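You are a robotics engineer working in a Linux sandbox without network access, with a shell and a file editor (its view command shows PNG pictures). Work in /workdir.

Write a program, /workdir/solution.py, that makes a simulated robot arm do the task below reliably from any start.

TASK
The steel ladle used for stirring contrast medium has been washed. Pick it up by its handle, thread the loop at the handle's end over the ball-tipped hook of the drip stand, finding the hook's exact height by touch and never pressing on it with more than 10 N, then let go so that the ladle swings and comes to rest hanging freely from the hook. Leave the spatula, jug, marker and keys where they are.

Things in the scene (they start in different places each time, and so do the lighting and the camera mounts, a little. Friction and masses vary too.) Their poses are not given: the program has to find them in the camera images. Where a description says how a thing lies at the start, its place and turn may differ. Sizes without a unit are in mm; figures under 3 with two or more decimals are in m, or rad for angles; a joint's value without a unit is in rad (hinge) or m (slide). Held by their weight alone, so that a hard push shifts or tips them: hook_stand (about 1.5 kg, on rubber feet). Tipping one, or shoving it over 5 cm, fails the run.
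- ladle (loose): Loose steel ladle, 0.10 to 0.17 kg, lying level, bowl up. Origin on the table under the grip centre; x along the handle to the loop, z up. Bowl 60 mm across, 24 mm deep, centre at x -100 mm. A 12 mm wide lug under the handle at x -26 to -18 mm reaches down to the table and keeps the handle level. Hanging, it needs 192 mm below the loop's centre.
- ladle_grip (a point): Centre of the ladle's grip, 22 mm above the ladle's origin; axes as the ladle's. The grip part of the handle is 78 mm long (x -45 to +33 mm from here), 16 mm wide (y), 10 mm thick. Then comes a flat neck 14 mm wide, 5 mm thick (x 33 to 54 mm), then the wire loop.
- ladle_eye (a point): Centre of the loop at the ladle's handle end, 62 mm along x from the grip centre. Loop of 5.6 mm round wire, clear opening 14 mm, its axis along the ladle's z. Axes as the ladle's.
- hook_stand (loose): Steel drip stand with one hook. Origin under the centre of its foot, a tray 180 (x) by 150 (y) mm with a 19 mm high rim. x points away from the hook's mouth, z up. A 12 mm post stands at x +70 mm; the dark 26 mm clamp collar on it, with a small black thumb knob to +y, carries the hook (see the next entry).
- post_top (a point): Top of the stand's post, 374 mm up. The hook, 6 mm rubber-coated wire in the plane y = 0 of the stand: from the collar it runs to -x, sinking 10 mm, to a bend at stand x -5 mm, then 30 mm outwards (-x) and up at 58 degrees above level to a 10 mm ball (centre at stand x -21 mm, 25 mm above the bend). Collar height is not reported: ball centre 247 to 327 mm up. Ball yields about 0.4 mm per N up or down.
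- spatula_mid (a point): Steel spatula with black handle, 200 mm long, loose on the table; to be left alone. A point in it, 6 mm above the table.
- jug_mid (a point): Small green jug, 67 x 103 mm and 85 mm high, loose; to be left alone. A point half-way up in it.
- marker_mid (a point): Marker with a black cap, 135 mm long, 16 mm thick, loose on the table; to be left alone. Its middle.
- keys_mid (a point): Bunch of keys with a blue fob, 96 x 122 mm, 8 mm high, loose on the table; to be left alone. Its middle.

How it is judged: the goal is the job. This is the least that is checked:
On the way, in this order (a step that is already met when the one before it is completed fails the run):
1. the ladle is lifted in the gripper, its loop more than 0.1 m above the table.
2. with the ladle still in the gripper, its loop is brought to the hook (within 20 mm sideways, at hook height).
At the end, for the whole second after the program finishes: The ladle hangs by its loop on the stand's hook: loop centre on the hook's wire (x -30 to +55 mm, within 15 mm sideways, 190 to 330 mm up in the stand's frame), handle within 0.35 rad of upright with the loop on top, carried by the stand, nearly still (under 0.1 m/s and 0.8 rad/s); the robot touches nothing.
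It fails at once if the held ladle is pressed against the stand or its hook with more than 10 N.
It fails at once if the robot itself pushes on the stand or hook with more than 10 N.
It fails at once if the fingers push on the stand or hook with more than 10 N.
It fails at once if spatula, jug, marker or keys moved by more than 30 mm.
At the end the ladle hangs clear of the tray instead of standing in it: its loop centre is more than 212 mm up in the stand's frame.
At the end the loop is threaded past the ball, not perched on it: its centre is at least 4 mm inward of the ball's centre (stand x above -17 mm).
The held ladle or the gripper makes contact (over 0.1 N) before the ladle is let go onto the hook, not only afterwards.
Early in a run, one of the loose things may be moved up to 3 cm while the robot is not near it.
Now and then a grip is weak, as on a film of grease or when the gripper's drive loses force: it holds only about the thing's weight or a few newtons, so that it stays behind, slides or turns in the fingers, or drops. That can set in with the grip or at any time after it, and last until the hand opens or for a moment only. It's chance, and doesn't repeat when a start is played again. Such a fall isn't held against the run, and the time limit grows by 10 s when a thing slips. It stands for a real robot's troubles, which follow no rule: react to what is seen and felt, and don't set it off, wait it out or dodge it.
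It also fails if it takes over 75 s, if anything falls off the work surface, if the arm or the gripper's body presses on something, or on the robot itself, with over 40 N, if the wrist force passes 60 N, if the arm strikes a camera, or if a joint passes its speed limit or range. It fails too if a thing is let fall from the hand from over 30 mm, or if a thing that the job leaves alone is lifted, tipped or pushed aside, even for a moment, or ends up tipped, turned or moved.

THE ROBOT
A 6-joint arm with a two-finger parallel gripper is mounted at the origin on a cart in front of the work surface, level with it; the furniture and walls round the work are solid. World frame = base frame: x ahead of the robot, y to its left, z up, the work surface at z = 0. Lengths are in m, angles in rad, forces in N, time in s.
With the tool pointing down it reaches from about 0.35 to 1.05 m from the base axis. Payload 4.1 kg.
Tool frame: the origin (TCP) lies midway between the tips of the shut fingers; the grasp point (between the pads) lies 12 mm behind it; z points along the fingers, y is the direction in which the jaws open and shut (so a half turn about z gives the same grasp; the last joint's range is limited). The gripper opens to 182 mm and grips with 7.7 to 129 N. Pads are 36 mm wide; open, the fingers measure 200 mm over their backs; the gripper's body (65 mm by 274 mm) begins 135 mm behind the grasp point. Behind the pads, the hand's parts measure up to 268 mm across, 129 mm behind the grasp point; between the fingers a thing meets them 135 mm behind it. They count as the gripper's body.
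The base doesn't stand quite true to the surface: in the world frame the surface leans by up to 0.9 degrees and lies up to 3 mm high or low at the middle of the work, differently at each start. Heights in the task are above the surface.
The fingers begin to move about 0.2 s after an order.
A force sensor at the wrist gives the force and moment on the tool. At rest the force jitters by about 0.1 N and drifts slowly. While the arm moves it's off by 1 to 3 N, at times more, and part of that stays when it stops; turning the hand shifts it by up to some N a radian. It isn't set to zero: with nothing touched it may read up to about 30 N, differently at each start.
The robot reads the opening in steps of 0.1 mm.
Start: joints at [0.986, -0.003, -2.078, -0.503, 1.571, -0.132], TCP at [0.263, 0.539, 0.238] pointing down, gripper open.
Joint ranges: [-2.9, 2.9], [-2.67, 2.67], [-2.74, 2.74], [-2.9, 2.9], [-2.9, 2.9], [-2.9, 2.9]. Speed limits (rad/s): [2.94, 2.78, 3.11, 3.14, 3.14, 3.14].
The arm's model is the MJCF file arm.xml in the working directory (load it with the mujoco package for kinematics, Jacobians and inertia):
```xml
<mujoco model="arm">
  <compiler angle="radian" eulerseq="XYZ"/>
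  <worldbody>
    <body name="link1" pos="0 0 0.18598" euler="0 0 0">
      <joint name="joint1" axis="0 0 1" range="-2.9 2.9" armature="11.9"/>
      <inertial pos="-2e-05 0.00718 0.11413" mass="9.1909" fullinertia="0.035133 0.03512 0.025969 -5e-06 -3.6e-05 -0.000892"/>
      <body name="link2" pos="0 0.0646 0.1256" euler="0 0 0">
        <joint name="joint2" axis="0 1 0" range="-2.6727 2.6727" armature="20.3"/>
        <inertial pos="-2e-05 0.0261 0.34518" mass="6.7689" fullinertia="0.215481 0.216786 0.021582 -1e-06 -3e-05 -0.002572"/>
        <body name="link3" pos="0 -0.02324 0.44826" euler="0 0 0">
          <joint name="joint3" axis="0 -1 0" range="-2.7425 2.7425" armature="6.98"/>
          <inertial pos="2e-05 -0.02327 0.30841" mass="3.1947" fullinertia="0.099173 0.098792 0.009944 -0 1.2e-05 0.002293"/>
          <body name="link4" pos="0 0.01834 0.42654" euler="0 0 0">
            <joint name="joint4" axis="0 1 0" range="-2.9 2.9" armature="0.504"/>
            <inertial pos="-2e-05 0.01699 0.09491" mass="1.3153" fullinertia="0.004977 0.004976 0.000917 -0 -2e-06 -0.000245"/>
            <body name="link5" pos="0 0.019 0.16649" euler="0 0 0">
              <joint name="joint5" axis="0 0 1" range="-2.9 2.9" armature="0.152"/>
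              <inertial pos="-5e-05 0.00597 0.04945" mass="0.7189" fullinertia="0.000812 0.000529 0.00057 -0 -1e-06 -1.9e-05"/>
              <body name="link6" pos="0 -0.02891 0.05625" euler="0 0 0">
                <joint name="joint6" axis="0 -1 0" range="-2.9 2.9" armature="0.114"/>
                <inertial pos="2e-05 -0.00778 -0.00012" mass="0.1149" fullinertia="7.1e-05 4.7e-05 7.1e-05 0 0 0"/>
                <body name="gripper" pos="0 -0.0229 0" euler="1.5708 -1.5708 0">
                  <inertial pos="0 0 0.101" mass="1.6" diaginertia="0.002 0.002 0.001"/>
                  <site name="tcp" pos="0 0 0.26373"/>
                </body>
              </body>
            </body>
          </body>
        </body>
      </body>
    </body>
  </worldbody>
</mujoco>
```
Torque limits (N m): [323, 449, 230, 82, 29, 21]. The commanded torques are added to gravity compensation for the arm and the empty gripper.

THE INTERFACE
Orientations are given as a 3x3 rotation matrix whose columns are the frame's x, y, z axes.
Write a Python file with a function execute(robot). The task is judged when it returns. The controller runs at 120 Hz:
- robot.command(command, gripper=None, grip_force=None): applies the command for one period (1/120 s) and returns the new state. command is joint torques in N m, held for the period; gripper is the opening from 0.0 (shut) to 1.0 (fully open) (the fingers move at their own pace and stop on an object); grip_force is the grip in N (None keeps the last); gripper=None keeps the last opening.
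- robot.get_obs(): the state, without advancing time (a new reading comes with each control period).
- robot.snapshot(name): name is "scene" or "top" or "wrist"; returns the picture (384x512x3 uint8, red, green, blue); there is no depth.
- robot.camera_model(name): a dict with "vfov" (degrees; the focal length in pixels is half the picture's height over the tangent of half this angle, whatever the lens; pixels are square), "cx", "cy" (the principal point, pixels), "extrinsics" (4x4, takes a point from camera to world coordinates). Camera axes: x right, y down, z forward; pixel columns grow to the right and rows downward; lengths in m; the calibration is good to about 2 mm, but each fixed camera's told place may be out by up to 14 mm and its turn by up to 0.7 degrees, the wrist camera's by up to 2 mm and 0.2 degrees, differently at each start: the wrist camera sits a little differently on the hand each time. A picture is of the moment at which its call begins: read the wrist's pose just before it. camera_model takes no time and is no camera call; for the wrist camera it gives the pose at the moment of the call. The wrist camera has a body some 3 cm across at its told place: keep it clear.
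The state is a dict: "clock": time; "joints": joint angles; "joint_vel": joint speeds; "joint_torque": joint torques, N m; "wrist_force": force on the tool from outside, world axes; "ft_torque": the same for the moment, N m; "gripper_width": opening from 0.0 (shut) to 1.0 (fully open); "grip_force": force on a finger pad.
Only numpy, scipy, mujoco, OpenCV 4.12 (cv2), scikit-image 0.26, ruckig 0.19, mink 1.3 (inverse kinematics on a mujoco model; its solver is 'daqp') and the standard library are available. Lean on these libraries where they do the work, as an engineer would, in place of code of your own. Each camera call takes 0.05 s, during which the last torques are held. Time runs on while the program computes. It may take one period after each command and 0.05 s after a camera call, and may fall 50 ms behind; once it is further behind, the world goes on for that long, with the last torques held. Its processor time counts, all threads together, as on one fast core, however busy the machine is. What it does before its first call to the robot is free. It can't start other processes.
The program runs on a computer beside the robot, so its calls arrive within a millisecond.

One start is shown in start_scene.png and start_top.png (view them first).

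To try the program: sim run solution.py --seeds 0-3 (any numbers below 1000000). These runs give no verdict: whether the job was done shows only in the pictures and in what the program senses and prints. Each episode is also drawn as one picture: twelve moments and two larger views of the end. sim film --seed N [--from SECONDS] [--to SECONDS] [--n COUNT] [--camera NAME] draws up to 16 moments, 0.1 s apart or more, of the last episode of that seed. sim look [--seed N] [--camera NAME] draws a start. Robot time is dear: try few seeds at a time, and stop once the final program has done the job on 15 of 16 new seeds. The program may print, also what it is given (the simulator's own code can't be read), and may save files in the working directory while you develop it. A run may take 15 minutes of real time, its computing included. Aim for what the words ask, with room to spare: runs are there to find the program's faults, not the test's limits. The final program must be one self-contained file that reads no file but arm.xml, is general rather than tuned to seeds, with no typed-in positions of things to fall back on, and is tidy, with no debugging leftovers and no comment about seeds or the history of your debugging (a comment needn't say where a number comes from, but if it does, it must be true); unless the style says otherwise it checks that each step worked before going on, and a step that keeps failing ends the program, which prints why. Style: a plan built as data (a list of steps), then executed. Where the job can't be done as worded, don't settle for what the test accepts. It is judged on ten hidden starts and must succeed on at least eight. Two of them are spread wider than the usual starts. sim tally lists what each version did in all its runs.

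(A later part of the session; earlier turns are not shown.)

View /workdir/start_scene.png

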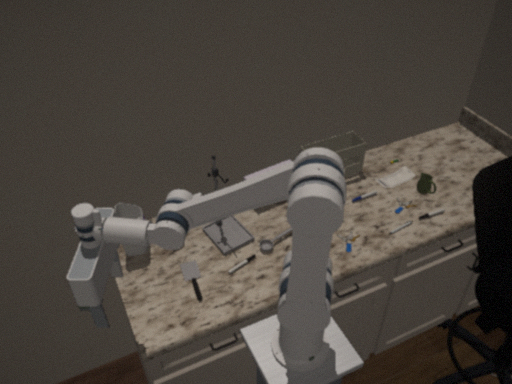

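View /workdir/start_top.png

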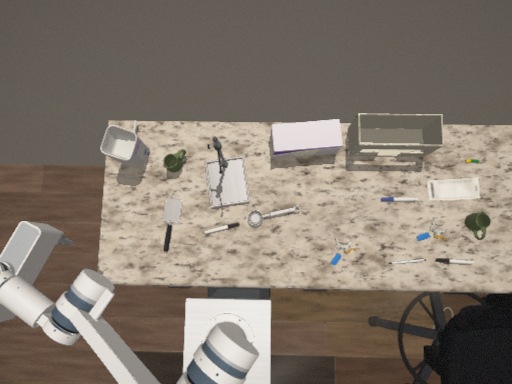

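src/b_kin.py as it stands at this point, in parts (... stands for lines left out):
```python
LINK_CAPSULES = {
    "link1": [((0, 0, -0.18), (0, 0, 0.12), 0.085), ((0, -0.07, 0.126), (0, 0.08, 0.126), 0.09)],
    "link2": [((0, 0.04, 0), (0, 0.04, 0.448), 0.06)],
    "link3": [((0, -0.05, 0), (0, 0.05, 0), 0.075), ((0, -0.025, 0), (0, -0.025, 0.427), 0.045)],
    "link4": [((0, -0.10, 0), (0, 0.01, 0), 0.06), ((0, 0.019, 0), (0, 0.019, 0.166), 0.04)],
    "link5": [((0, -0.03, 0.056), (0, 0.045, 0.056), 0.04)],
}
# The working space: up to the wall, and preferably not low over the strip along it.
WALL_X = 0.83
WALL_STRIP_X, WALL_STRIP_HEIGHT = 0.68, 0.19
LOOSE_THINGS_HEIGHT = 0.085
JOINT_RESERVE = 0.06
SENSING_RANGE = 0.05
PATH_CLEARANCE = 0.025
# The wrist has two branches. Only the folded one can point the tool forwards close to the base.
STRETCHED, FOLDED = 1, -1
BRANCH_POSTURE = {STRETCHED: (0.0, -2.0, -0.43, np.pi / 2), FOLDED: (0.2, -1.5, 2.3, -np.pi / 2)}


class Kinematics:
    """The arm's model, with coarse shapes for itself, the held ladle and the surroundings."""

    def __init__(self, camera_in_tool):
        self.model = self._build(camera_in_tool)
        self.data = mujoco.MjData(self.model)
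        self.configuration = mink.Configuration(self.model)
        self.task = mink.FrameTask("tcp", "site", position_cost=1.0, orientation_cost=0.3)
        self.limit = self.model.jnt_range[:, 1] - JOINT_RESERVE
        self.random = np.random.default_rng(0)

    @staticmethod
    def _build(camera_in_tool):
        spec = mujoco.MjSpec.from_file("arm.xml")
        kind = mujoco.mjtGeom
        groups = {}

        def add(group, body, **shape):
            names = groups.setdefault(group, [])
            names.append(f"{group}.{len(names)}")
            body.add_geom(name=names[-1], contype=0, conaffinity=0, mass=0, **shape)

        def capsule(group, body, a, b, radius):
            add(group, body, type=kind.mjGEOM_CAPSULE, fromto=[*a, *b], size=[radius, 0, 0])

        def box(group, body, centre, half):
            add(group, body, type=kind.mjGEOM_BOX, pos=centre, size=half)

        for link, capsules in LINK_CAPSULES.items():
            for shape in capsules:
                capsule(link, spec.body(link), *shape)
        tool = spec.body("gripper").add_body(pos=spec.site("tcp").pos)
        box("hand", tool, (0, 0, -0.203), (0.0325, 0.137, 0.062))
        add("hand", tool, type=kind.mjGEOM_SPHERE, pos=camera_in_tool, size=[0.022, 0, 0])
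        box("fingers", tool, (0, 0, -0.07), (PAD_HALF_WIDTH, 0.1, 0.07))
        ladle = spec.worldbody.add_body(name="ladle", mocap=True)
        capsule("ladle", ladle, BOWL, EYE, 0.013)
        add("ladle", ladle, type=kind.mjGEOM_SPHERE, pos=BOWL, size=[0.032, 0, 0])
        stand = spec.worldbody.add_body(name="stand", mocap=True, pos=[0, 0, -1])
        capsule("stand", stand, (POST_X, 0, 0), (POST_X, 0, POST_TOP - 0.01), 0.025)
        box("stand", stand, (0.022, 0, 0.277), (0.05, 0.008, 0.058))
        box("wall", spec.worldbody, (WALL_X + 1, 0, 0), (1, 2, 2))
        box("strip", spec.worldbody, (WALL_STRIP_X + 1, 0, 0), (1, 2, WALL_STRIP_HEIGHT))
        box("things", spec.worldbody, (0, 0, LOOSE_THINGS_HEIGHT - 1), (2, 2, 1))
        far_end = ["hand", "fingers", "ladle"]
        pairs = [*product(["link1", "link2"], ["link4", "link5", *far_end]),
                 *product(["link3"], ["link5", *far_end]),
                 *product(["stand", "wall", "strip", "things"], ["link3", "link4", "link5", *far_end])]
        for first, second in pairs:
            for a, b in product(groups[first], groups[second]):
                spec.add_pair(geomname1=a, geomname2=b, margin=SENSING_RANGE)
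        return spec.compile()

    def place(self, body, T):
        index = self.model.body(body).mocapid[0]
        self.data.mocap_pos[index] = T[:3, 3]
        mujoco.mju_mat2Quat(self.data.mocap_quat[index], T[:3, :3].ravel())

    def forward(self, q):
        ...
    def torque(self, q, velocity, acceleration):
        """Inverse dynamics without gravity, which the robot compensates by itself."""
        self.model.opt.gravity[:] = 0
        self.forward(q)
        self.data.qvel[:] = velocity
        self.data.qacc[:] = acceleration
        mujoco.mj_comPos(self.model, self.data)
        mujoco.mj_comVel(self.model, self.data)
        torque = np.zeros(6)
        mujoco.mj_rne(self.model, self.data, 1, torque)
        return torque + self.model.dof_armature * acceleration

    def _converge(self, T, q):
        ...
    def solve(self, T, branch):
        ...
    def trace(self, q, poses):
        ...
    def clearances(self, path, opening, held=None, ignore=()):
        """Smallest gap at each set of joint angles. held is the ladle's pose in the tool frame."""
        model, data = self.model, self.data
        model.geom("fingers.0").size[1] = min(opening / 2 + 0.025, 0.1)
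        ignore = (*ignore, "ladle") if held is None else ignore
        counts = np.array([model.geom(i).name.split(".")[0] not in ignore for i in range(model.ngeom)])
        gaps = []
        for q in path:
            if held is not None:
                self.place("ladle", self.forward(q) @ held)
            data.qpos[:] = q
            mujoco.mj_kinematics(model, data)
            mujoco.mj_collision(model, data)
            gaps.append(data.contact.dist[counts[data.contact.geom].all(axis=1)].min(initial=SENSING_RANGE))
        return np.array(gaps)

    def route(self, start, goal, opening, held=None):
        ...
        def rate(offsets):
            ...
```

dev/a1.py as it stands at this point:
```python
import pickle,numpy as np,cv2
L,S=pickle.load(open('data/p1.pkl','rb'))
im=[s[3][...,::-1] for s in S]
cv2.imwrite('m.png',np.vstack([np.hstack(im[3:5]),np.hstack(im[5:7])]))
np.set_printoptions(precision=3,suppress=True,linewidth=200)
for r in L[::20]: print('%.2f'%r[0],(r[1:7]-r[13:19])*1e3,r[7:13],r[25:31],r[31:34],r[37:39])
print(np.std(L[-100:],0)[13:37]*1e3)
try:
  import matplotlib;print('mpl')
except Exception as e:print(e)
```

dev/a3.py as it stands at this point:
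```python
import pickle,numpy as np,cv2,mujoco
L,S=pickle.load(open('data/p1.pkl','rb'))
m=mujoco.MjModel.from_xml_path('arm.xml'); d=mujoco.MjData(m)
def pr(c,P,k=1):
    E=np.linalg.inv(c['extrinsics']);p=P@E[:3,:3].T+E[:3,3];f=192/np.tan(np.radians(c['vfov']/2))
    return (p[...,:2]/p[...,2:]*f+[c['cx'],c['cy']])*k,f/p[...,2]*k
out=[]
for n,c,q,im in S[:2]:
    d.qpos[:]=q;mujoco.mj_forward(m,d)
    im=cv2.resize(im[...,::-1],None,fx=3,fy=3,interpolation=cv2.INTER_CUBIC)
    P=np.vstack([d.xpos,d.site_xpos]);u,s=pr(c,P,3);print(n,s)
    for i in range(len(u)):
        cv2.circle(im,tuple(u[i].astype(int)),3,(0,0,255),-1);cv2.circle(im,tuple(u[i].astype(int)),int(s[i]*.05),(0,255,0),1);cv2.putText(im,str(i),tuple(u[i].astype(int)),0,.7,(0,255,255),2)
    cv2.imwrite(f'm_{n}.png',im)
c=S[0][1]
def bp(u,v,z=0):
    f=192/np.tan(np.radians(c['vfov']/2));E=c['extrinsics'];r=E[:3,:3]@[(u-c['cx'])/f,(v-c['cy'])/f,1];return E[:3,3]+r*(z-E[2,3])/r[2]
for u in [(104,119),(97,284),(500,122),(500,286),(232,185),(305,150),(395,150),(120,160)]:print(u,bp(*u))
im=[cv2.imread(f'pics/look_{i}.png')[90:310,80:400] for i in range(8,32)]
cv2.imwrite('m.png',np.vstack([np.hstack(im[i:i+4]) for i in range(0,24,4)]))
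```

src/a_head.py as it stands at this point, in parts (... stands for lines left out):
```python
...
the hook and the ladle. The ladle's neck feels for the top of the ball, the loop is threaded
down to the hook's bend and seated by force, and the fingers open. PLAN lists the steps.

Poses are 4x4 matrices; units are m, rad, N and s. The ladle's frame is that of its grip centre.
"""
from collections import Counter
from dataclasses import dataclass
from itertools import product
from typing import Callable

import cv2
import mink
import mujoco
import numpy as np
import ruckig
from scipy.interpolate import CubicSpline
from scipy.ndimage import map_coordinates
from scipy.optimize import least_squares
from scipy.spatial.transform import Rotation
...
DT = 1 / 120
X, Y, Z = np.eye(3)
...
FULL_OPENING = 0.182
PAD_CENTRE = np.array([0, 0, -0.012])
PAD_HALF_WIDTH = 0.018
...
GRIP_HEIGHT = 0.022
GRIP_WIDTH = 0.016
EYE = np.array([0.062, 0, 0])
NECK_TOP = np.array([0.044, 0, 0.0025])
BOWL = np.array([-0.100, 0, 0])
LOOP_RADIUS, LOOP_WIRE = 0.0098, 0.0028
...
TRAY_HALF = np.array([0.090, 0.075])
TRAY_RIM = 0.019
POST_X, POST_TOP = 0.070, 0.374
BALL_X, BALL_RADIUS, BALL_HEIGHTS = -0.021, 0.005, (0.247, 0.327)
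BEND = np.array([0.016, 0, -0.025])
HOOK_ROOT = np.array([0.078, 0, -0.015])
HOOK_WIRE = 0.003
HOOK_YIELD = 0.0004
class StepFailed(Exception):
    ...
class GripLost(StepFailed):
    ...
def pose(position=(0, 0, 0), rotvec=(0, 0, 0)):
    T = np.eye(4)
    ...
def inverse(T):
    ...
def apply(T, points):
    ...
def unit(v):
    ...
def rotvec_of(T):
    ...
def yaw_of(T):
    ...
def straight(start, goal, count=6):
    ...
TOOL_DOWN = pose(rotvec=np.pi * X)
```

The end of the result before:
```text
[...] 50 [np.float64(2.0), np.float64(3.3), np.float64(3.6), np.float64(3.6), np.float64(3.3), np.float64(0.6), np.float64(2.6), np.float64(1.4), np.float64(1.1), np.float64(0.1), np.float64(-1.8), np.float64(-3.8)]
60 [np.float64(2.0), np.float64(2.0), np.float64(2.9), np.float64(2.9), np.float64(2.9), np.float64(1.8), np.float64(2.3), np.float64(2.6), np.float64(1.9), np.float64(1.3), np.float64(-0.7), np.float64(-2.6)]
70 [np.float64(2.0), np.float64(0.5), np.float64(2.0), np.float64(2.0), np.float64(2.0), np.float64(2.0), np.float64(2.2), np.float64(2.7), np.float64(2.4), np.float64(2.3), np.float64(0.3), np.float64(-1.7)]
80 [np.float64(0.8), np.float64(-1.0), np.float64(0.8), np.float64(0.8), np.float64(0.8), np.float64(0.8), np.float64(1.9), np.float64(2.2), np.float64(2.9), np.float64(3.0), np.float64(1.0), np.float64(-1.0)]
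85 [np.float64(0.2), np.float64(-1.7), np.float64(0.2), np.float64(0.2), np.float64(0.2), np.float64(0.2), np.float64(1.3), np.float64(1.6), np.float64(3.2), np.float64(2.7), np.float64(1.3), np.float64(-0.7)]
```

```bash
cd /workdir; cat > src/c_arm.py <<'E'

# ---------------------------------------------------------------- arm control

BANDWIDTH = 45.0
DRY_FRICTION = np.array([29.0, 21.0, 18.5, 5.5, 1.2, 1.15])
VISCOUS_FRICTION = np.array([33.0, 28.0, 15.0, 2.2, 0.5, 0.5])
TORQUE_LIMIT = np.array([323, 449, 230, 82, 29, 21])
JOINT_SPEED = np.array([1.6, 1.4, 1.6, 2.0, 2.0, 2.2])
JOINT_ACCELERATION = np.array([4.0, 4.0, 4.0, 6.0, 6.0, 8.0])
BUMP_FORCE = 20.0


class Arm:
    """Follows joint paths by computed torque. Between moves the joints' dry friction holds it."""

    def __init__(self, robot, kinematics):
        self.robot, self.kinematics = robot, kinematics
        self.state = robot.get_obs()
        self.integral = np.zeros(6)

    @property
    def joints(self):
        return np.array(self.state["joints"])

    @property
    def tool(self):
        return self.kinematics.forward(self.joints)

    @property
    def opening(self):
        return self.state["gripper_width"] * FULL_OPENING

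    def _track(self, q, velocity, acceleration):
        error = q - self.joints
        self.integral = (self.integral + error * DT).clip(-2e-4, 2e-4)
        wanted = (acceleration + BANDWIDTH ** 2 * (error + 8 * self.integral)
                  + 1.7 * BANDWIDTH * (velocity - self.state["joint_vel"]))
        heading = ((velocity + 15 * error) / 0.004).clip(-1, 1)
        torque = (self.kinematics.torque(self.joints, velocity, wanted)
                  + VISCOUS_FRICTION * velocity + 0.9 * DRY_FRICTION * heading)
        self.state = self.robot.command(torque.clip(-TORQUE_LIMIT, TORQUE_LIMIT))

    def rest(self, seconds=DT):
        """Stand still; returns the mean wrist force."""
        forces = []
        for _ in range(round(seconds / DT)):
            self.state = self.robot.command(np.zeros(6))
            forces.append(self.state["wrist_force"])
        return np.mean(forces, axis=0)

    def set_fingers(self, opening, force=None):
        self.state = self.robot.command(np.zeros(6), gripper=opening / FULL_OPENING, grip_force=force)

    def await_fingers(self):
        self.rest(0.3)
        for _ in range(20):
            before = self.opening
            self.rest(0.08)
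            if abs(self.opening - before) < 0.0003:
                return

    def follow(self, path, speed=0.6, force_limit=BUMP_FORCE, watch=None):
        """Run along a joint path with the tool no faster than speed.

        Stops early if the wrist force changes by force_limit, and then returns that change and
        the tool's pose at that moment; otherwise returns None. Also stops if watch() holds.
        """
        knots = np.r_[0, np.cumsum(np.linalg.norm(np.diff(path, axis=0), axis=1) + 1e-6)]
        spline = CubicSpline(knots / knots[-1], path)
        s = np.linspace(0, 1, 41)
        slope, bend = (np.abs(spline(s, order)).max(axis=0) + 1e-6 for order in (1, 2))
        places = np.array([self.kinematics.forward(q)[:3, 3] for q in spline(s)])
        tool_slope = 40 * np.linalg.norm(np.diff(places, axis=0), axis=1).max() + 1e-6
        timer, goal, now = ruckig.Ruckig(1, DT), ruckig.InputParameter(1), ruckig.OutputParameter(1)
        goal.target_position = [1.0]
        goal.max_velocity = [min(*JOINT_SPEED / slope, *np.sqrt(2 * JOINT_ACCELERATION / bend), speed / tool_slope)]
        goal.max_acceleration = [min(*JOINT_ACCELERATION / slope, 8 * speed / tool_slope)]
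        goal.max_jerk = [12 * goal.max_acceleration[0]]

        unloaded = self.rest(0.05)
        self.integral[:] = 0
        change, contact, working = np.zeros(3), None, True
        while working:
            working = timer.update(goal, now) == ruckig.Result.Working
            at, rate, gain = now.new_position[0], now.new_velocity[0], now.new_acceleration[0]
            self._track(spline(at), spline(at, 1) * rate, spline(at, 1) * gain + spline(at, 2) * rate ** 2)
            now.pass_to_input(goal)
            change += 0.4 * (self.state["wrist_force"] - unloaded - change)
            if contact is None and np.linalg.norm(change) > force_limit:
                contact = change.copy(), self.tool
            if contact or (watch and watch()):
                goal.control_interface = ruckig.ControlInterface.Velocity
                goal.max_jerk = [50 * goal.max_acceleration[0]]
        for tick in range(40):
            self._track(spline(at), np.zeros(6), np.zeros(6))
            if tick > 8 and np.abs(self.state["joint_vel"]).max() < 0.004:
                break
        self.rest()
        return contact

    def feel(self, poses, speed, force_limit, watch=None):
        """follow() for a list of tool poses."""
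        path = self.kinematics.trace(self.joints, poses)
        if path is None:
            raise StepFailed("a move leaves the arm's reach")
        return self.follow(path, speed, force_limit, watch)

    def move(self, target, speed=0.3, force_limit=BUMP_FORCE, watch=None):
        """A straight move in which nothing should be touched."""
        if self.feel(straight(self.tool, target), speed, force_limit, watch):
            raise StepFailed("the hand bumped into something")

    def travel(self, joints, held=None, watch=None):
        """A planned move round the obstacles."""
        path = self.kinematics.route(self.joints, joints, self.opening, held)
        if self.follow(path, 0.9, watch=watch):
            raise StepFailed("the arm bumped into something")

    def look(self, camera="wrist"):
        model = self.robot.camera_model(camera)
        view = View(self.robot.snapshot(camera), model, (self.tool, self.opening) if camera == "wrist" else None)
        self.state = self.robot.get_obs()
        return view

E
cat > src/d_vis.py <<'E'

# ---------------------------------------------------------------- vision

SEARCH_AREA = ((0.21, 0.79), (-0.62, 0.49))
STEEL_TINT = 0.15  # how much bluer than the counter steel is, as a log ratio of blue to red


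def grid(*axes):
    return np.stack(np.meshgrid(*axes, indexing="ij"), axis=-1).reshape(-1, len(axes))


def circle(count):
    angle = np.linspace(0, 2 * np.pi, count, endpoint=False)
    return np.c_[np.cos(angle), np.sin(angle), np.zeros(count)]


class View:
    """A picture as two maps, NaN where the hand hides the scene.

    light is log brightness; steel is 0 on the counter and on black things and about 1 on steel.
    """

    def __init__(self, picture, camera, hand):
        self.origin = np.array(camera["extrinsics"])[:3, 3]
        self.to_camera = inverse(np.array(camera["extrinsics"]))
        self.focal = picture.shape[0] / 2 / np.tan(np.radians(camera["vfov"]) / 2)
        self.centre = np.array([camera["cx"], camera["cy"]])
        rgb = cv2.GaussianBlur(picture.astype(np.float32), (0, 0), 0.7) + 2
        self.light = np.log(rgb.mean(axis=2))
        tint = np.log(rgb[..., 2] / rgb[..., 0])
        if hand is not None:
            hidden = self._hand_mask(*hand)
            self.light[hidden] = tint[hidden] = np.nan
        counter = self.project(grid(*(np.linspace(*span, 50) for span in SEARCH_AREA), [0]))
        counter_light, counter_tint = (np.nanmedian(self.sample(m, counter)) for m in (self.light, tint))
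        not_black = ((np.exp(self.light - counter_light) - 0.17) / 0.12).clip(0, 1)
        self.steel = ((tint - counter_tint) / STEEL_TINT * not_black).clip(-0.3, 1.5)

    def _hand_mask(self, tool, opening):
        mask = np.zeros(self.light.shape, np.uint8)
        across, inner = (-0.020, 0.020), opening / 2 - 0.002
        parts = [grid((-0.033, 0.027), (-0.137, 0.137), (-0.147,))]
        for side in (-1, 1):
            parts.append(np.vstack([grid(across, (side * inner, side * (inner + 0.012)), (0.001,)),
                                    grid(across, (side * inner, side * (inner + 0.030)), (-0.141,))]))
        for corners in parts:
            cv2.fillConvexPoly(mask, cv2.convexHull(self.project(apply(tool, corners)).astype(np.int32)), 1)
        return mask > 0

    def project(self, points):
        p = apply(self.to_camera, points)
        return self.centre + self.focal * p[..., :2] / p[..., 2:].clip(1e-3)

    @staticmethod
    def sample(image, pixels):
        return map_coordinates(image, [pixels[..., 1], pixels[..., 0]], order=1, cval=np.nan)

    def edges(self, points, outwards, reach, cues):
        """Search across the outline at each point for the strongest edge within reach.

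        Returns the edges' pixels, their normals, which were found and which were in sight.
        The first of the cues that shows an edge is used.
        """
        pixels = self.project(points)
        normals = self.project(points + 0.001 * outwards) - pixels
        span = max(1.5, np.median(np.linalg.norm(normals, axis=1)) * reach / 0.001)
        normals = unit(normals)
        offsets = np.arange(-span - 1, span + 1.01, 0.25)
        lines = pixels[:, None] + offsets[:, None] * normals[:, None]
        found, shift = np.zeros(len(points), bool), np.zeros(len(points))
        for cue in cues:
            profile = self.sample(self.steel if cue == "steel" else self.light, lines)
            if cue == "dark":
                profile = -np.exp(profile - np.nanmedian(self.light))
            drop = profile[:, :-8] - profile[:, 8:]
            in_sight = ~np.isnan(drop).any(axis=1)
            drop = np.nan_to_num(np.abs(drop) if cue == "any" else drop)
            peak = (drop * (1 - 0.3 * np.abs(offsets[4:-4]) / span)).argmax(axis=1)
            weight = (drop - 0.6 * drop[np.arange(len(drop)), peak, None]).clip(0)
            weight *= np.abs(np.arange(drop.shape[1]) - peak[:, None]) <= 6
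            new = in_sight & ~found & (drop.max(axis=1) > {"steel": 0.4, "dark": 0.12, "any": 0.06}[cue])
            shift[new] = weight[new] @ offsets[4:-4] / weight[new].sum(axis=1).clip(1e-9)
            found |= new
        return pixels + shift[:, None] * normals, normals, found, in_sight


class Shape:
    """An outline model made of slices: four corners, a rounding radius and a direction along the edge.

    A slice shows an edge on both sides, or only on its outward side if it has one.
    """

    def __init__(self, slices):
        rows = [(np.resize(corners, (4, 3)), radius, side * np.asarray(along), outward)
                for corners, radius, along, outward in slices for side in (-1, 1)]
        self.corners, self.radius, self.along, self.outward = (np.array(c, float) for c in zip(*rows))

    def outline(self, eye):
        """Points of the outline and their outward normals, seen from eye in the shape's frame."""
        normals = unit(np.cross(self.along, self.corners.mean(axis=1) - eye))
        furthest = np.einsum("nkd,nd->nk", self.corners, normals).argmax(axis=1)
        points = self.corners[np.arange(len(normals)), furthest] + self.radius[:, None] * normals
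        shown = (normals * self.outward).sum(axis=1) >= 0
        return points[shown], normals[shown]


def handle_slices():
    def bar(places, half_width, half_height, radius):
        ys, zs = np.array([-1, 1]) * (half_width - radius), np.array([-1, 1]) * (half_height - radius)
        return [(grid([x], ys, zs), radius, X, 0 * X) for x in places]

    loop = [(EYE + LOOP_RADIUS * r, LOOP_WIRE, np.cross(Z, r), 0 * X) for r in circle(32) if r[0] > -0.65]
    return (loop + bar(np.linspace(0.036, 0.048, 4), 0.007, 0.0025, 0.001)
            + bar(np.linspace(-0.042, 0.030, 16), 0.008, 0.005, 0.003))


def bowl_slices(up):
    profile = ((0.029, 0.001), (0.0275, -0.008), (0.023, -0.016), (0.015, -0.021))
    return [([BOWL + radius * r + up * z * Z for radius, z in profile], 0.001, np.cross(Z, r), r)
            for r in circle(32) if r[0] < 0.9]


def tray_slices():
    slices = []
    for outward, along in ((X, Y), (-X, Y), (Y, X), (-Y, X)):
        depth, length = np.abs(outward[:2]) @ TRAY_HALF, along[:2] @ TRAY_HALF
        for s in np.linspace(-0.9, 0.9, 16):
            edge = (depth - 0.002) * outward + s * length * along
            slices.append(([edge + 0.004 * Z, edge + (TRAY_RIM - 0.002) * Z], 0.002, along, outward))
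    return slices


def ball_slices():
    return [(0 * X, BALL_RADIUS, np.cross(Z, r), r) for r in circle(32) if r[0] < 0.6]


def wire_slices():
    return [(p, HOOK_WIRE, unit(HOOK_ROOT - BEND), 0 * X) for p in np.linspace(BEND, HOOK_ROOT, 14)[1:-2]]


HANDLE = Shape(handle_slices())
LADLE = {up: Shape(handle_slices() + bowl_slices(up)) for up in (1, -1)}
TRAY = Shape(tray_slices())
BALL = Shape(ball_slices())
HOOK = Shape(ball_slices() + wire_slices())

# Flat patterns for the coarse search: for each part, points on it and points beside it.
LADLE_PATTERN = [
    (BOWL + np.vstack([r * circle(16) for r in (0.012, 0.024)]), BOWL + 0.039 * circle(24)[2:-1]),
    (grid(np.linspace(-0.06, 0.05, 24), [-0.003, 0.003], [0]),
     grid(np.linspace(-0.06, 0.07, 24), [-0.018, 0.018], [0]))]
TRAY_PATTERN = [tuple(grid(*axes, [0]) for axes in part) for part in (
    [(np.array([-1, 1]) * (TRAY_HALF[0] + d), np.linspace(-0.065, 0.065, 20)) for d in (-0.008, 0.010)],
    [(np.linspace(-0.08, 0.08, 20), np.array([-1, 1]) * (TRAY_HALF[1] + d)) for d in (-0.008, 0.010)])]


def find_pattern(view, pattern, height, area, yaws, cell=0.004):
    """Best level pose of a steel pattern lying at the given height, and its contrast."""
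    half = round(0.15 / cell)
    xs, ys = (np.arange(low - half * cell, high + half * cell, cell) for low, high in area)
    floor = view.sample(view.steel, view.project(grid(xs, ys, [height]))).reshape(len(xs), len(ys))
    floor = np.nan_to_num(floor.clip(0, 1), nan=0.3).astype(np.float32)
    best = -np.inf, None
    for yaw in yaws:
        scores = []
        for part in pattern:
            kernel = np.zeros((2 * half + 1, 2 * half + 1), np.float32)
            for points, sign in zip(part, (1, -1)):
                cells = np.rint(apply(pose(rotvec=yaw * Z), points)[:, :2] / cell).astype(int) + half
                np.add.at(kernel, tuple(cells.T), sign / len(points))
            scores.append(cv2.matchTemplate(floor, kernel, cv2.TM_CCORR))
        score = 0.5 * (np.min(scores, axis=0) + np.mean(scores, axis=0))
        i, j = np.unravel_index(score.argmax(), score.shape)
        if score[i, j] > best[0]:
            best = score[i, j], pose((xs[i + half], ys[j + half], height), yaw * Z)
    return best[1], best[0]


def find_hook(views, guess, spans):
    """Shift the hook's pose, within spans along its axes, to where it is darker than its flanks."""
    shifts = grid(*(np.arange(-span, span + 1e-4, 0.0025) for span in spans))
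    wire = np.linspace(BEND, HOOK_ROOT, 7)[:4]
    on = np.vstack([wire, wire, np.zeros((4, 3))])
    beside = on + np.vstack([[0.008 * Y] * 4, [-0.008 * Y] * 4, 0.009 * Y, -0.009 * Y, -0.009 * X, -0.009 * X])
    score = 0
    for view in views:
        dark, flank = (view.sample(view.light, view.project(apply(guess, shifts[:, None] + p))) for p in (on, beside))
        score = score + np.nan_to_num((flank - dark).clip(-1, 1.5)).mean(axis=1)
    return guess @ pose(shifts[score.argmax()])


def fit_outline(shape, views, guess, spread, cues, reaches=(0.007, 0.004, 0.002, 0.0015)):
    """Refine a pose until the shape's outline lies on edges in all the views.

    spread says how far the guess may be out (three shifts, three turns). Returns the pose and the
    share of the outline in sight that has an edge within a pixel.
    """
    spread = np.array(spread)
    x = np.zeros(6)

    def moved(x):
        return guess @ pose(*(x * spread).reshape(2, 3))

    def misses(x):
        T = moved(x)
        return np.concatenate([((view.project(apply(T, points)) - edges) * normals).sum(axis=1)
                               for view, points, edges, normals in matches])

    for reach in reaches:
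        T, matches, sighted = moved(x), [], 0
        for view in views:
            points, outwards = shape.outline(apply(inverse(T), view.origin))
            edges, normals, found, in_sight = view.edges(apply(T, points), outwards @ T[:3, :3].T, reach, cues)
            matches.append((view, points[found], edges[found], normals[found]))
            sighted += in_sight.sum()
        x = least_squares(lambda x: np.r_[misses(x), 0.5 * x], x, loss="soft_l1", f_scale=0.5, max_nfev=12).x
    return moved(x), (np.abs(misses(x)) < 1).sum() / max(sighted, len(shape.radius) / 5)

E
cat > src/e_job.py <<'E'

# ---------------------------------------------------------------- grasp and hang geometry

GRASP_POINT = np.array([-0.025, 0, 0])  # on the grip, towards the centre of mass
GRASP_TILTS = np.radians([25, 35, 12, 0])  # of the hand towards the loop, in order of preference
GRASP_OPENING = 0.040
GRIP_FORCE = 50.0
FINGERTIP_CLEARANCE = 0.006
HOVER = 0.12
THREAD_PITCH = np.radians(50)
TIP = unit(-BEND)
SIGHTING_PLACES = np.array([(-0.05, 0.04, 0.045), (-0.05, -0.04, 0.045)])
ABOVE_SEAT = BEND + (0.003, 0, 0.0005)


@dataclass(frozen=True)
class Attitude:
    """How the ladle is turned at the hook. Twist and roll keep the last joint within its range."""
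    twist: float
    roll: float
    release_pitch: float

    def awkwardness(self):
        return np.linalg.norm([self.twist, 2 * self.roll, 1.5 * (np.pi / 2 - self.release_pitch)])

    def ladle_pose(self, hook, eye, pitch=THREAD_PITCH):
        """The ladle with its loop at eye in the hook's frame and its handle pitched up from level."""
        return hook @ pose(eye, self.twist * Z) @ pose(rotvec=-pitch * Y) @ pose(rotvec=self.roll * Z) @ pose(-EYE)

    def threading(self, hook):
        """The loop follows the wire from over the ball to the bend, where the ladle is turned upright."""
        places = [0.010 * TIP, 0 * TIP, 0.3 * BEND, 0.6 * BEND, 0.8 * BEND,
                  BEND + (0, 0, 0.002), BEND + (0.002, 0, 0.001), ABOVE_SEAT]
        turned = [0, 0, 0, 0.05, 0.17, 0.4, 0.7, 1]
        return [self.ladle_pose(hook, eye, THREAD_PITCH + share * (self.release_pitch - THREAD_PITCH))
                for eye, share in zip(places, turned)]


ATTITUDES = sorted((Attitude(*np.radians(angles)) for angles in
                    product(range(-20, 21, 5), range(-12, 13, 4), (82, 75, 68))), key=Attitude.awkwardness)


def grasp_pose(ladle, tilt, table_height):
    """Tool pose with the camera on the loop's side, raised if the fingertips would be too low."""
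    tool = ladle @ pose(GRASP_POINT, tilt * Y) @ TOOL_DOWN @ pose(-PAD_CENTRE)
    lowest = apply(tool, grid([-PAD_HALF_WIDTH, PAD_HALF_WIDTH], [0], [0]))[:, 2].min() - table_height
    wanted = min(FINGERTIP_CLEARANCE, (apply(ladle, GRASP_POINT)[2] - table_height) / 2)
    return pose(max(0, wanted - lowest) * Z) @ tool


def ladle_viewpoints(grasp):
    return [pose(HOVER * Z) @ grasp @ pose(side * 0.035 * Y) for side in (1, -1)]


# ---------------------------------------------------------------- the steps

class Job:
    """What is known about the scene, and the steps that act on it."""

    def __init__(self, robot):
        self.arm = arm = Arm(robot, Kinematics())
        self.kinematics = arm.kinematics
        self.kinematics.mount_camera(inverse(arm.tool) @ robot.camera_model("wrist")["extrinsics"])
        self.home = arm.joints
        self.stand = self.hook = self.ladle = None
        self.table_height = 0.0
        self.tilt = self.grasp = self.grasp_joints = self.attitude = None
        self.held = None  # the ladle's pose in the tool frame
        self.at_hook = False
        self.threaded = False

    # -- planning

    def tool_for(self, ladle):
        return ladle @ inverse(self.held)

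    def hang_options(self, held):
        """Attitudes with which the whole work at the hook is possible, each with its first joint angles."""
        for attitude in ATTITUDES:
            ladles = [attitude.ladle_pose(self.hook, eye) for eye in SIGHTING_PLACES] + attitude.threading(self.hook)
            tools = [ladle @ inverse(held) for ladle in ladles]
            last = self.kinematics.solve(tools[-1], FOLDED)
            path = None if last is None else self.kinematics.trace(last, tools[-2::-1])
            if (path is not None and (np.abs(path) < self.kinematics.limit - 0.04).all()
                    and self.kinematics.clearances(path, GRIP_WIDTH, ignore=["things"]).min() > 0.01):
                yield attitude, path[-1]

    def choose_grasp(self):
        """Pick the hand's tilt and the wrist's branch; returns the joint angles at the first viewpoint."""
        options = []
        for rank, tilt in enumerate(GRASP_TILTS):
            grasp = grasp_pose(self.ladle, tilt, self.table_height)
            hang = next(self.hang_options(inverse(grasp) @ self.ladle), None)
            for branch in (FOLDED, STRETCHED) if hang else ():
                q = self.kinematics.solve(grasp, branch)
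                above = pose(HOVER * Z) @ grasp
                poses = straight(grasp, above, 3) + ladle_viewpoints(grasp)[::-1]
                path = None if q is None else self.kinematics.trace(q, poses)
                if path is None or (np.abs(path) > self.kinematics.limit - 0.05).any():
                    continue
                gap, strip_gap = (self.kinematics.clearances(path, GRASP_OPENING, ignore=ignore).min()
                                  for ignore in (["things", "strip"], ["things"]))
                if gap > 0.005:
                    cost = (0.3 * rank + 100 * max(0, 0.035 - gap) + 30 * max(0, -strip_gap)
                            + 0.1 * np.linalg.norm(hang[1] - q) + 2 * hang[0].awkwardness())
                    options.append((cost, tilt, path[-1]))
        if not options:
            raise StepFailed("no grasp from which the ladle can be hung")
        _, self.tilt, joints = min(options, key=lambda option: option[0])
        return joints

    # -- checks on the grip

    def hand_is_empty(self):
        return self.arm.opening < 0.003

    def check_fingers(self):
        if abs(self.arm.opening - GRIP_WIDTH) > 0.003:
            raise GripLost(f"the fingers are {self.arm.opening * 1000:.0f} mm apart, not on the grip")

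    def check_grip(self, view, tolerance):
        """Measure the ladle in the hand; returns how far its loop has moved since last time."""
        self.check_fingers()
        tool = self.arm.tool
        ladle, support = fit_outline(HANDLE, [view], tool @ self.held, (0.002, 0.002, 0.0007, 0.01, 0.01, 0.01),
                                     ("steel", "any"), (0.004, 0.002, 0.0015))
        held = inverse(tool) @ ladle
        moved = np.linalg.norm(apply(held, EYE) - apply(self.held, EYE))
        trace("grip", support=support, moved=moved, eye=apply(held, EYE), rot=rotvec_of(inverse(self.held) @ held))
        if support < 0.6 or moved > tolerance:
            raise GripLost("the ladle has shifted in the fingers")
        return held

    # -- the job

    def survey(self):
        """Rough poses of the stand and the ladle from the overhead camera."""
        view = self.arm.look("top")
        if self.hook is None:
            tray, contrast = find_pattern(view, TRAY_PATTERN, TRAY_RIM, SEARCH_AREA, np.radians(range(-90, 90, 5)))
            trace("tray", contrast=contrast, at=tray[:3, 3], yaw=yaw_of(tray))
            if contrast < 0.4:
                raise StepFailed("the stand is not in sight")
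            self.stand = pose(-TRAY_RIM * Z) @ tray
            self.kinematics.place("stand", self.stand)
        self.ladle, contrast = find_pattern(view, LADLE_PATTERN, GRIP_HEIGHT, SEARCH_AREA, np.radians(range(0, 360, 5)))
        trace("ladle", contrast=contrast, at=self.ladle[:3, 3], yaw=yaw_of(self.ladle))
        if contrast < 0.35:
            raise StepFailed("the ladle is not in sight")

    def measure_stand(self):
        """The tray's pose and the hook's rough height, from two wrist pictures taken from above."""
        if self.hook is not None:
            return
        centre = self.stand[:3, 3]
        first, second = (pose((centre[0] - 0.07, centre[1] + y, POST_TOP + 0.07)) @ TOOL_DOWN for y in (0.09, -0.09))
        joints = self.kinematics.solve(first, STRETCHED)
        if joints is None:
            raise StepFailed("the stand is out of reach")
        self.arm.travel(joints)
        views = [self.arm.look()]
        self.arm.move(second, 0.5)
        views.append(self.arm.look())
        tray, _ = find_pattern(views[1], TRAY_PATTERN, TRAY_RIM, [(c - 0.06, c + 0.06) for c in centre[:2]],
                               yaw_of(self.stand) + np.radians(range(-15, 16, 3)), 0.003)
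        stand, support = fit_outline(TRAY, views, pose(-TRAY_RIM * Z) @ tray, (0.01, 0.01, 0.005, 0.01, 0.01, 0.1),
                                     ("steel",))
        trace("stand", support=support, at=stand[:3, 3], rot=rotvec_of(stand))
        if support < 0.6:
            raise StepFailed("the tray's outline does not fit")
        self.stand, self.table_height = stand, stand[2, 3]
        self.kinematics.place("stand", stand)
        guess = stand @ pose((BALL_X, 0, np.mean(BALL_HEIGHTS)))
        self.hook = self.fit_hook(views, guess, (0.0075, 0.0075, np.ptp(BALL_HEIGHTS) / 2 + 0.01))

    def fit_hook(self, views, guess, spans):
        hook, support = fit_outline(HOOK, views, find_hook(views, guess, spans),
                                    (0.005, 0.005, 0.005, 0.002, 0.005, 0.02), ("dark",), (0.004, 0.002, 0.0015))
        hook2, ball_support = fit_outline(BALL, views, hook, (0.002, 0.002, 0.002, 0, 0, 0), ("dark",), (0.0015, 0.0015))
        trace("hook", support=support, ball=ball_support, at=hook2[:3, 3], local=apply(inverse(self.stand), hook2[:3, 3]), d=hook2[:3, 3] - hook[:3, 3], yaw=yaw_of(hook))
        if min(support, ball_support) < 0.6:
            raise StepFailed("the hook's outline does not fit")
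        return hook2

    def measure_ladle(self):
        """The ladle's pose from two wrist pictures taken with the hand turned as for the grasp."""
        joints = self.choose_grasp()
        self.arm.set_fingers(FULL_OPENING)
        self.arm.travel(joints)
        views = [self.arm.look()]
        self.arm.move(ladle_viewpoints(grasp_pose(self.ladle, self.tilt, self.table_height))[1])
        views.append(self.arm.look())
        fits = []
        for up, height in ((1, GRIP_HEIGHT), (-1, 0.006)):
            guess, _ = find_pattern(views[1], LADLE_PATTERN, self.table_height + height,
                                    [(c - 0.06, c + 0.06) for c in self.ladle[:2, 3]],
                                    yaw_of(self.ladle) + np.radians(range(-30, 31, 3)), 0.003)
            fits.append(fit_outline(LADLE[up], views, guess, (0.01, 0.01, 0.01, 0.02, 0.03, 0.1), ("steel",)))
            trace("ladle fit", up=up, support=fits[-1][1], at=fits[-1][0][:3, 3], rot=rotvec_of(pose(rotvec=-yaw_of(guess) * Z) @ fits[-1][0]), tilt=self.tilt, q=joints)
            if fits[-1][1] > 0.85:
                break
        ladle, support = max(fits, key=lambda fit: fit[1])
        if support < 0.6:
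            raise StepFailed("the ladle's outline does not fit")
        if support == fits[0][1]:
            self.table_height = ladle[2, 3] - GRIP_HEIGHT
        self.ladle = ladle

    def pick_up(self):
        """Close on the grip, lift, and see that the ladle has come along as it was gripped."""
        arm = self.arm
        self.grasp = grasp_pose(self.ladle, self.tilt, self.table_height)
        above = pose(HOVER * Z) @ self.grasp
        arm.set_fingers(GRASP_OPENING)
        arm.move(pose(0.09 * Z) @ self.grasp)
        arm.await_fingers()
        arm.move(pose(0.02 * Z) @ self.grasp, 0.2, 10)
        arm.move(self.grasp, 0.06, 6)
        arm.set_fingers(0, GRIP_FORCE)
        arm.await_fingers()
        self.held = inverse(arm.tool) @ self.ladle
        trace("closed", w=arm.opening, f=arm.state["grip_force"])
        self.check_fingers()
        arm.move(above, 0.2, watch=self.hand_is_empty)
        self.grasp_joints = arm.joints
        self.held = self.check_grip(arm.look(), 0.005)

    def carry(self):
        """Bring the loop to the first place from which the hook is sighted."""
        options = list(islice(self.hang_options(self.held), 8))
        if not options:
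            raise StepFailed("the hook cannot be reached with this grasp")
        self.attitude, joints = min(options, key=lambda option: option[0].awkwardness()
                                    + 0.04 * np.linalg.norm(option[1] - self.arm.joints))
        trace("carry", att=np.degrees([self.attitude.twist, self.attitude.roll, self.attitude.release_pitch]), q=joints)
        self.arm.travel(joints, self.held, self.hand_is_empty)
        self.check_fingers()

    def sight_hook(self):
        """Locate the ball and the loop in the same pictures, so that the camera's own error cancels."""
        views = []
        for eye in SIGHTING_PLACES:
            self.move_ladle(self.attitude.ladle_pose(self.hook, eye), 0.25)
            views.append(self.arm.look())
            self.check_grip(views[-1], 0.002)
        self.hook = self.fit_hook(views, self.hook, (0.035, 0.035, 0.0075))

    def move_ladle(self, ladle, speed, force_limit=6.0):
        target = self.tool_for(ladle)
        if np.abs(target - self.arm.tool).max() > 0.001:
            self.arm.move(target, speed, force_limit, self.hand_is_empty)
        self.check_fingers()

    def lower_until_touch(self, depth):
        """Lower the ladle slowly until the hook presses back; returns the ladle's pose at first touch."""
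        start = self.arm.tool
        contact = self.arm.feel(straight(start, pose(-depth * Z) @ start), 0.007, 1.2, self.hand_is_empty)
        self.check_fingers()
        if contact is None:
            raise StepFailed("the hook was not felt where it should be")
        force, tool = contact
        trace("touch", f=force, down=start[2, 3] - tool[2, 3])
        if force[2] < 0.3:
            raise StepFailed("the force felt is not that of the hook")
        return pose(HOOK_YIELD * force[2] * Z) @ tool @ self.held

    def feel_height(self):
        """Touch the ball with the underside of the flat neck and correct the hook's pose by it."""
        level = self.attitude.ladle_pose(self.hook, 0 * X) @ pose(EYE)
        touching = level @ pose((BALL_RADIUS + NECK_HALF_THICKNESS) * Z - NECK)
        self.move_ladle(pose(0.025 * Z) @ touching, 0.15)
        self.move_ladle(pose(0.007 * Z) @ touching, 0.06, 3)
        view = self.arm.look()
        self.check_grip(view, 0.002)
        ladle = self.lower_until_touch(0.016)
        # The pictures fix the ball well across the line of sight, so it is moved along that line.
        ball, normal = self.hook[:3, 3], ladle[:3, 2]
        sight = unit(ball - view.origin)
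        error = (apply(ladle, NECK) - ball) @ normal - BALL_RADIUS - NECK_HALF_THICKNESS
        self.hook = pose(sight * error / (sight @ normal)) @ self.hook
        print(f"ball felt at z = {self.hook[2, 3]:.4f} m, {(self.hook[2, 3] - ball[2]) * 1000:+.1f} mm from where it was seen")
        self.move_ladle(ladle @ pose(0.008 * Z), 0.06)

    def thread(self):
        """Pass the loop over the ball and down to the bend."""
        ladles = self.attitude.threading(self.hook)
        self.move_ladle(self.attitude.ladle_pose(self.hook, 0.014 * TIP), 0.06, 3)
        self.check_grip(self.arm.look(), 0.0015)
        tools = [self.tool_for(ladle) for ladle in ladles]
        for part, speed in ((tools[:4], 0.02), (tools[4:], 0.05)):
            contact = self.arm.feel(part, speed, 3.5, self.hand_is_empty)
            self.check_fingers()
            self.arm.look()
            if contact:
                trace("caught", f=contact[0])
                raise StepFailed("the loop caught on the hook")

    def seat(self):
        """Lower the loop onto the wire. Feeling the wire there shows that the loop is threaded."""
        self.lower_until_touch(0.008)
        self.arm.look()

    def let_go(self):
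        self.arm.set_fingers(0.08)
        self.arm.await_fingers()
        self.held = None
        self.arm.move(self.arm.tool @ pose(-0.06 * Z), 0.15, 6)

    def confirm(self):
        for _ in range(12):
            self.arm.look()
            self.arm.rest(0.15)

E
cat > src/f_plan.py <<'E'

def execute(robot):
    job = Job(robot)
    for step in [Job.survey, Job.measure_stand, Job.measure_ladle, Job.pick_up, Job.carry, Job.sight_hook, Job.feel_height, Job.thread, Job.seat, Job.let_go, Job.confirm]:
        trace(step.__name__)
        try:
            step(job)
        except StepFailed as e:
            print(e); return
E
sed -i 's/from itertools import product/from itertools import islice, product/; s/^NECK_TOP = .*/NECK, NECK_HALF_THICKNESS = np.array([0.044, 0, 0]), 0.0025/' src/a_head.py
python - <<'E'
p='/workdir/src/b_kin.py';s=open(p).read()
s=s.replace("def __init__(self, camera_in_tool):","def __init__(self):").replace("self._build(camera_in_tool)","self._build()").replace("def _build(camera_in_tool):","def _build():")
s=s.replace('''add("hand", tool, type=kind.mjGEOM_SPHERE, pos=camera_in_tool, size=[0.022, 0, 0])''','''add("camera", tool, type=kind.mjGEOM_SPHERE, pos=(0, 0, -0.2), size=[0.022, 0, 0])''')
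s=s.replace('far_end = ["hand", ','far_end = ["hand", "camera", ')
s=s.replace('''    def place(self''','''    def mount_camera(self, camera_in_tool):
        self.model.geom("camera.0").pos = camera_in_tool[:3, 3]

    def place(self''')
s=s.replace("        self.model.opt.gravity[:] = 0\n","").replace("        groups = {}\n","        spec.option.gravity = [0, 0, 0]\n        groups = {}\n")
s=s.replace('''        model.geom("fingers.0").size[1] = min(opening / 2 + 0.025, 0.1)''','''        model.geom("fingers.0").size[1] = min(opening / 2 + 0.025, 0.1)''')
s=s.replace("JOINT_RESERVE = 0.06","JOINT_RESERVE = 0.04")
open(p,'w').write(s)
E
cat > dev/wrap.py <<'E'

# ---- dev harness
import pickle, time, os
np.set_printoptions(precision=4, suppress=True, linewidth=200)
_R=[None]
def trace(tag, **k):
    print('%5.2f'%(_R[0].r.get_obs()['clock'] if _R[0] else 0), tag, ' '.join(f'{a}={np.round(b,4)}' for a,b in k.items()))
class _Rec:
    def __init__(s,r): s.r=r; s.log=[]; s.shots=[]
    def get_obs(s): return s.r.get_obs()
    def camera_model(s,n): return s.r.camera_model(n)
    def command(s,t,**k):
        o=s.r.command(t,**k); s.log.append((o,t,_ref[0])); _ref[0]=None; return o
    def snapshot(s,n):
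        c=s.r.camera_model(n);o=s.r.get_obs();im=s.r.snapshot(n);s.shots.append((n,c,o,im));return im
_ref=[None]
_tr=Arm._track
def _t2(self,q,v,a): _ref[0]=(q,v); _tr(self,q,v,a)
Arm._track=_t2
_ex=execute
def execute(robot):
    r=_R[0]=_Rec(robot)
    try: _ex(r)
    finally:
        name='data/run_%d.pkl'%(time.time()*10%1e7); print(name)
        pickle.dump((r.log,r.shots),open(name,'wb'))
E
cat > dev/build.sh <<'E'
cd /workdir; cat src/[a-f]_*.py dev/wrap.py $1 > dev/cur.py
E
sh dev/build.sh
cat > dev/t2.py <<'E'
exec(open('dev/cur.py').read())
L,S=pickle.load(open('data/p1.pkl','rb'))
K=Kinematics()
V=[View(s[3],s[1],(K.forward(s[2]),.182) if s[0]=='wrist' else None) for s in S if s[0]!='scene']
t=time.time();print(find_pattern(V[0],TRAY_PATTERN,TRAY_RIM,SEARCH_AREA,np.radians(range(-90,90,5))),time.time()-t)
t=time.time();g,c=find_pattern(V[0],LADLE_PATTERN,.022,SEARCH_AREA,np.radians(range(0,360,5)));print(g,c,time.time()-t)
g,c=find_pattern(V[4],LADLE_PATTERN,.022,[(c-.06,c+.06) for c in g[:2,3]],yaw_of(g)+np.radians(range(-30,31,3)),.003);print(g,c)
for up in (1,-1):
  t=time.time();print(fit_outline(LADLE[up],V[2:5],g,(0.01, 0.01, 0.01, 0.02, 0.03, 0.1),('steel',)),time.time()-t)
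out=[]
for i in list(range(1,7))+list(range(8,32)):
    im=cv2.imread(f'pics/look_{i}.png');v=View(im[...,::-1],S[0][1],None)
    a,c=find_pattern(v,TRAY_PATTERN,TRAY_RIM,SEARCH_AREA,np.radians(range(-90,90,5)));b,e=find_pattern(v,LADLE_PATTERN,.022,SEARCH_AREA,np.radians(range(0,360,5)))
    print(i,round(c,2),a[:2,3],round(np.degrees(yaw_of(a))),round(e,2),b[:2,3],round(np.degrees(yaw_of(b))))
    im=cv2.cvtColor((v.steel.clip(0,1.5)*150).astype(np.uint8),cv2.COLOR_GRAY2BGR)
    for T,P in((a,TRAY_PATTERN),(b,LADLE_PATTERN)):
        for part in P:
            for u in v.project(apply(T,part[1])): im[int(u[1]+.5),int(u[0]+.5)]=(0,0,255)
    out.append(im[100:300,80:380])
cv2.imwrite('m.png',np.vstack([np.hstack(out[i:i+5]) for i in range(0,30,5)]))
E
python dev/t2.py
```

View /workdir/m.png

```text
(array([[ 0.9397,  0.342 ,  0.    ,  0.578 ],
       [-0.342 ,  0.9397,  0.    , -0.004 ],
       [ 0.    ,  0.    ,  1.    ,  0.019 ],
       [ 0.    ,  0.    ,  0.    ,  1.    ]]), np.float32(0.9152628)) 0.08134675025939941
[[ 0.2588 -0.9659  0.      0.446 ]
 [ 0.9659  0.2588  0.      0.2   ]
 [ 0.      0.      1.      0.022 ]
 [ 0.      0.      0.      1.    ]] 0.9208111 0.13230586051940918
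[[ 0.2588 -0.9659  0.      0.443 ]
 [ 0.9659  0.2588  0.      0.215 ]
 [ 0.      0.      1.      0.022 ]
 [ 0.      0.      0.      1.    ]] 0.94611764
(array([[ 0.2765, -0.961 ,  0.0075,  0.4439],
       [ 0.9608,  0.2762, -0.0249,  0.2114],
       [ 0.0219,  0.0141,  0.9997,  0.0282],
       [ 0.    ,  0.    ,  0.    ,  1.    ]]), np.float64(1.0)) 0.02730274200439453
(array([[ 0.2763, -0.9611,  0.0022,  0.4439],
       [ 0.9608,  0.2762, -0.0226,  0.2113],
       [ 0.0211,  0.0083,  0.9997,  0.0283],
       [ 0.    ,  0.    ,  0.    ,  1.    ]]), np.float64(1.0)) 0.024168014526367188
1 0.92 [ 0.578 -0.004] -20 0.92 [0.446 0.2  ] 75
2 0.9 [0.554 0.1  ] 15 0.96 [ 0.466 -0.292] 40
3 0.9 [0.658 0.072] -15 0.85 [ 0.55  -0.152] 125
4 0.85 [ 0.602 -0.036] 5 0.79 [0.406 0.252] -55
5 0.91 [0.642 0.072] -15 0.86 [0.402 0.232] 165
6 0.82 [ 0.642 -0.012] -5 0.87 [0.506 0.136] -35
8 0.71 [0.61  0.088] -5 0.69 [ 0.39  -0.268] 175
9 0.88 [0.594 0.148] -10 0.88 [ 0.438 -0.316] -165
10 0.83 [0.594 0.092] 15 0.85 [0.414 0.3  ] 65
11 0.87 [0.582 0.076] 10 0.93 [ 0.442 -0.236] -30
12 0.91 [ 0.594 -0.012] -10 0.95 [0.386 0.408] 45
13 0.88 [0.594 0.104] -15 0.88 [0.438 0.164] 75
14 0.78 [0.55  0.148] -15 0.8 [ 0.514 -0.244] -85
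15 0.85 [ 0.682 -0.036] -5 0.87 [0.522 0.332] 45
16 0.9 [0.562 0.068] 15 0.89 [ 0.514 -0.16 ] 180
17 0.77 [0.638 0.164] -15 0.73 [0.406 0.26 ] -30
18 0.84 [0.57  0.108] -5 0.87 [ 0.53 -0.18] 95
19 0.92 [0.678 0.004] -5 0.92 [ 0.454 -0.3  ] 55
20 0.93 [0.562 0.008] -15 0.96 [ 0.422 -0.188] -30
21 0.81 [0.638 0.12 ] -15 0.77 [ 0.386 -0.244] 95
22 0.91 [0.662 0.076] 0 0.9 [ 0.378 -0.284] -85
23 0.87 [0.59  0.072] -15 0.83 [0.546 0.28 ] 35
24 0.88 [ 0.522 -0.108] 5 0.92 [ 0.438 -0.296] 40
25 0.91 [0.67  0.108] -15 0.95 [ 0.53  -0.192] 145
26 0.57 [0.606 0.044] 0 0.61 [0.466 0.236] 140
27 0.82 [ 0.534 -0.1  ] -5 0.79 [0.462 0.408] 170
28 0.89 [0.562 0.008] 5 0.87 [ 0.418 -0.324] 40
29 0.93 [0.558 0.124] -5 0.96 [ 0.538 -0.284] -160
30 0.78 [0.622 0.008] -15 0.79 [0.502 0.412] -145
31 0.93 [0.614 0.12 ] -5 0.97 [0.39  0.332] 180
```

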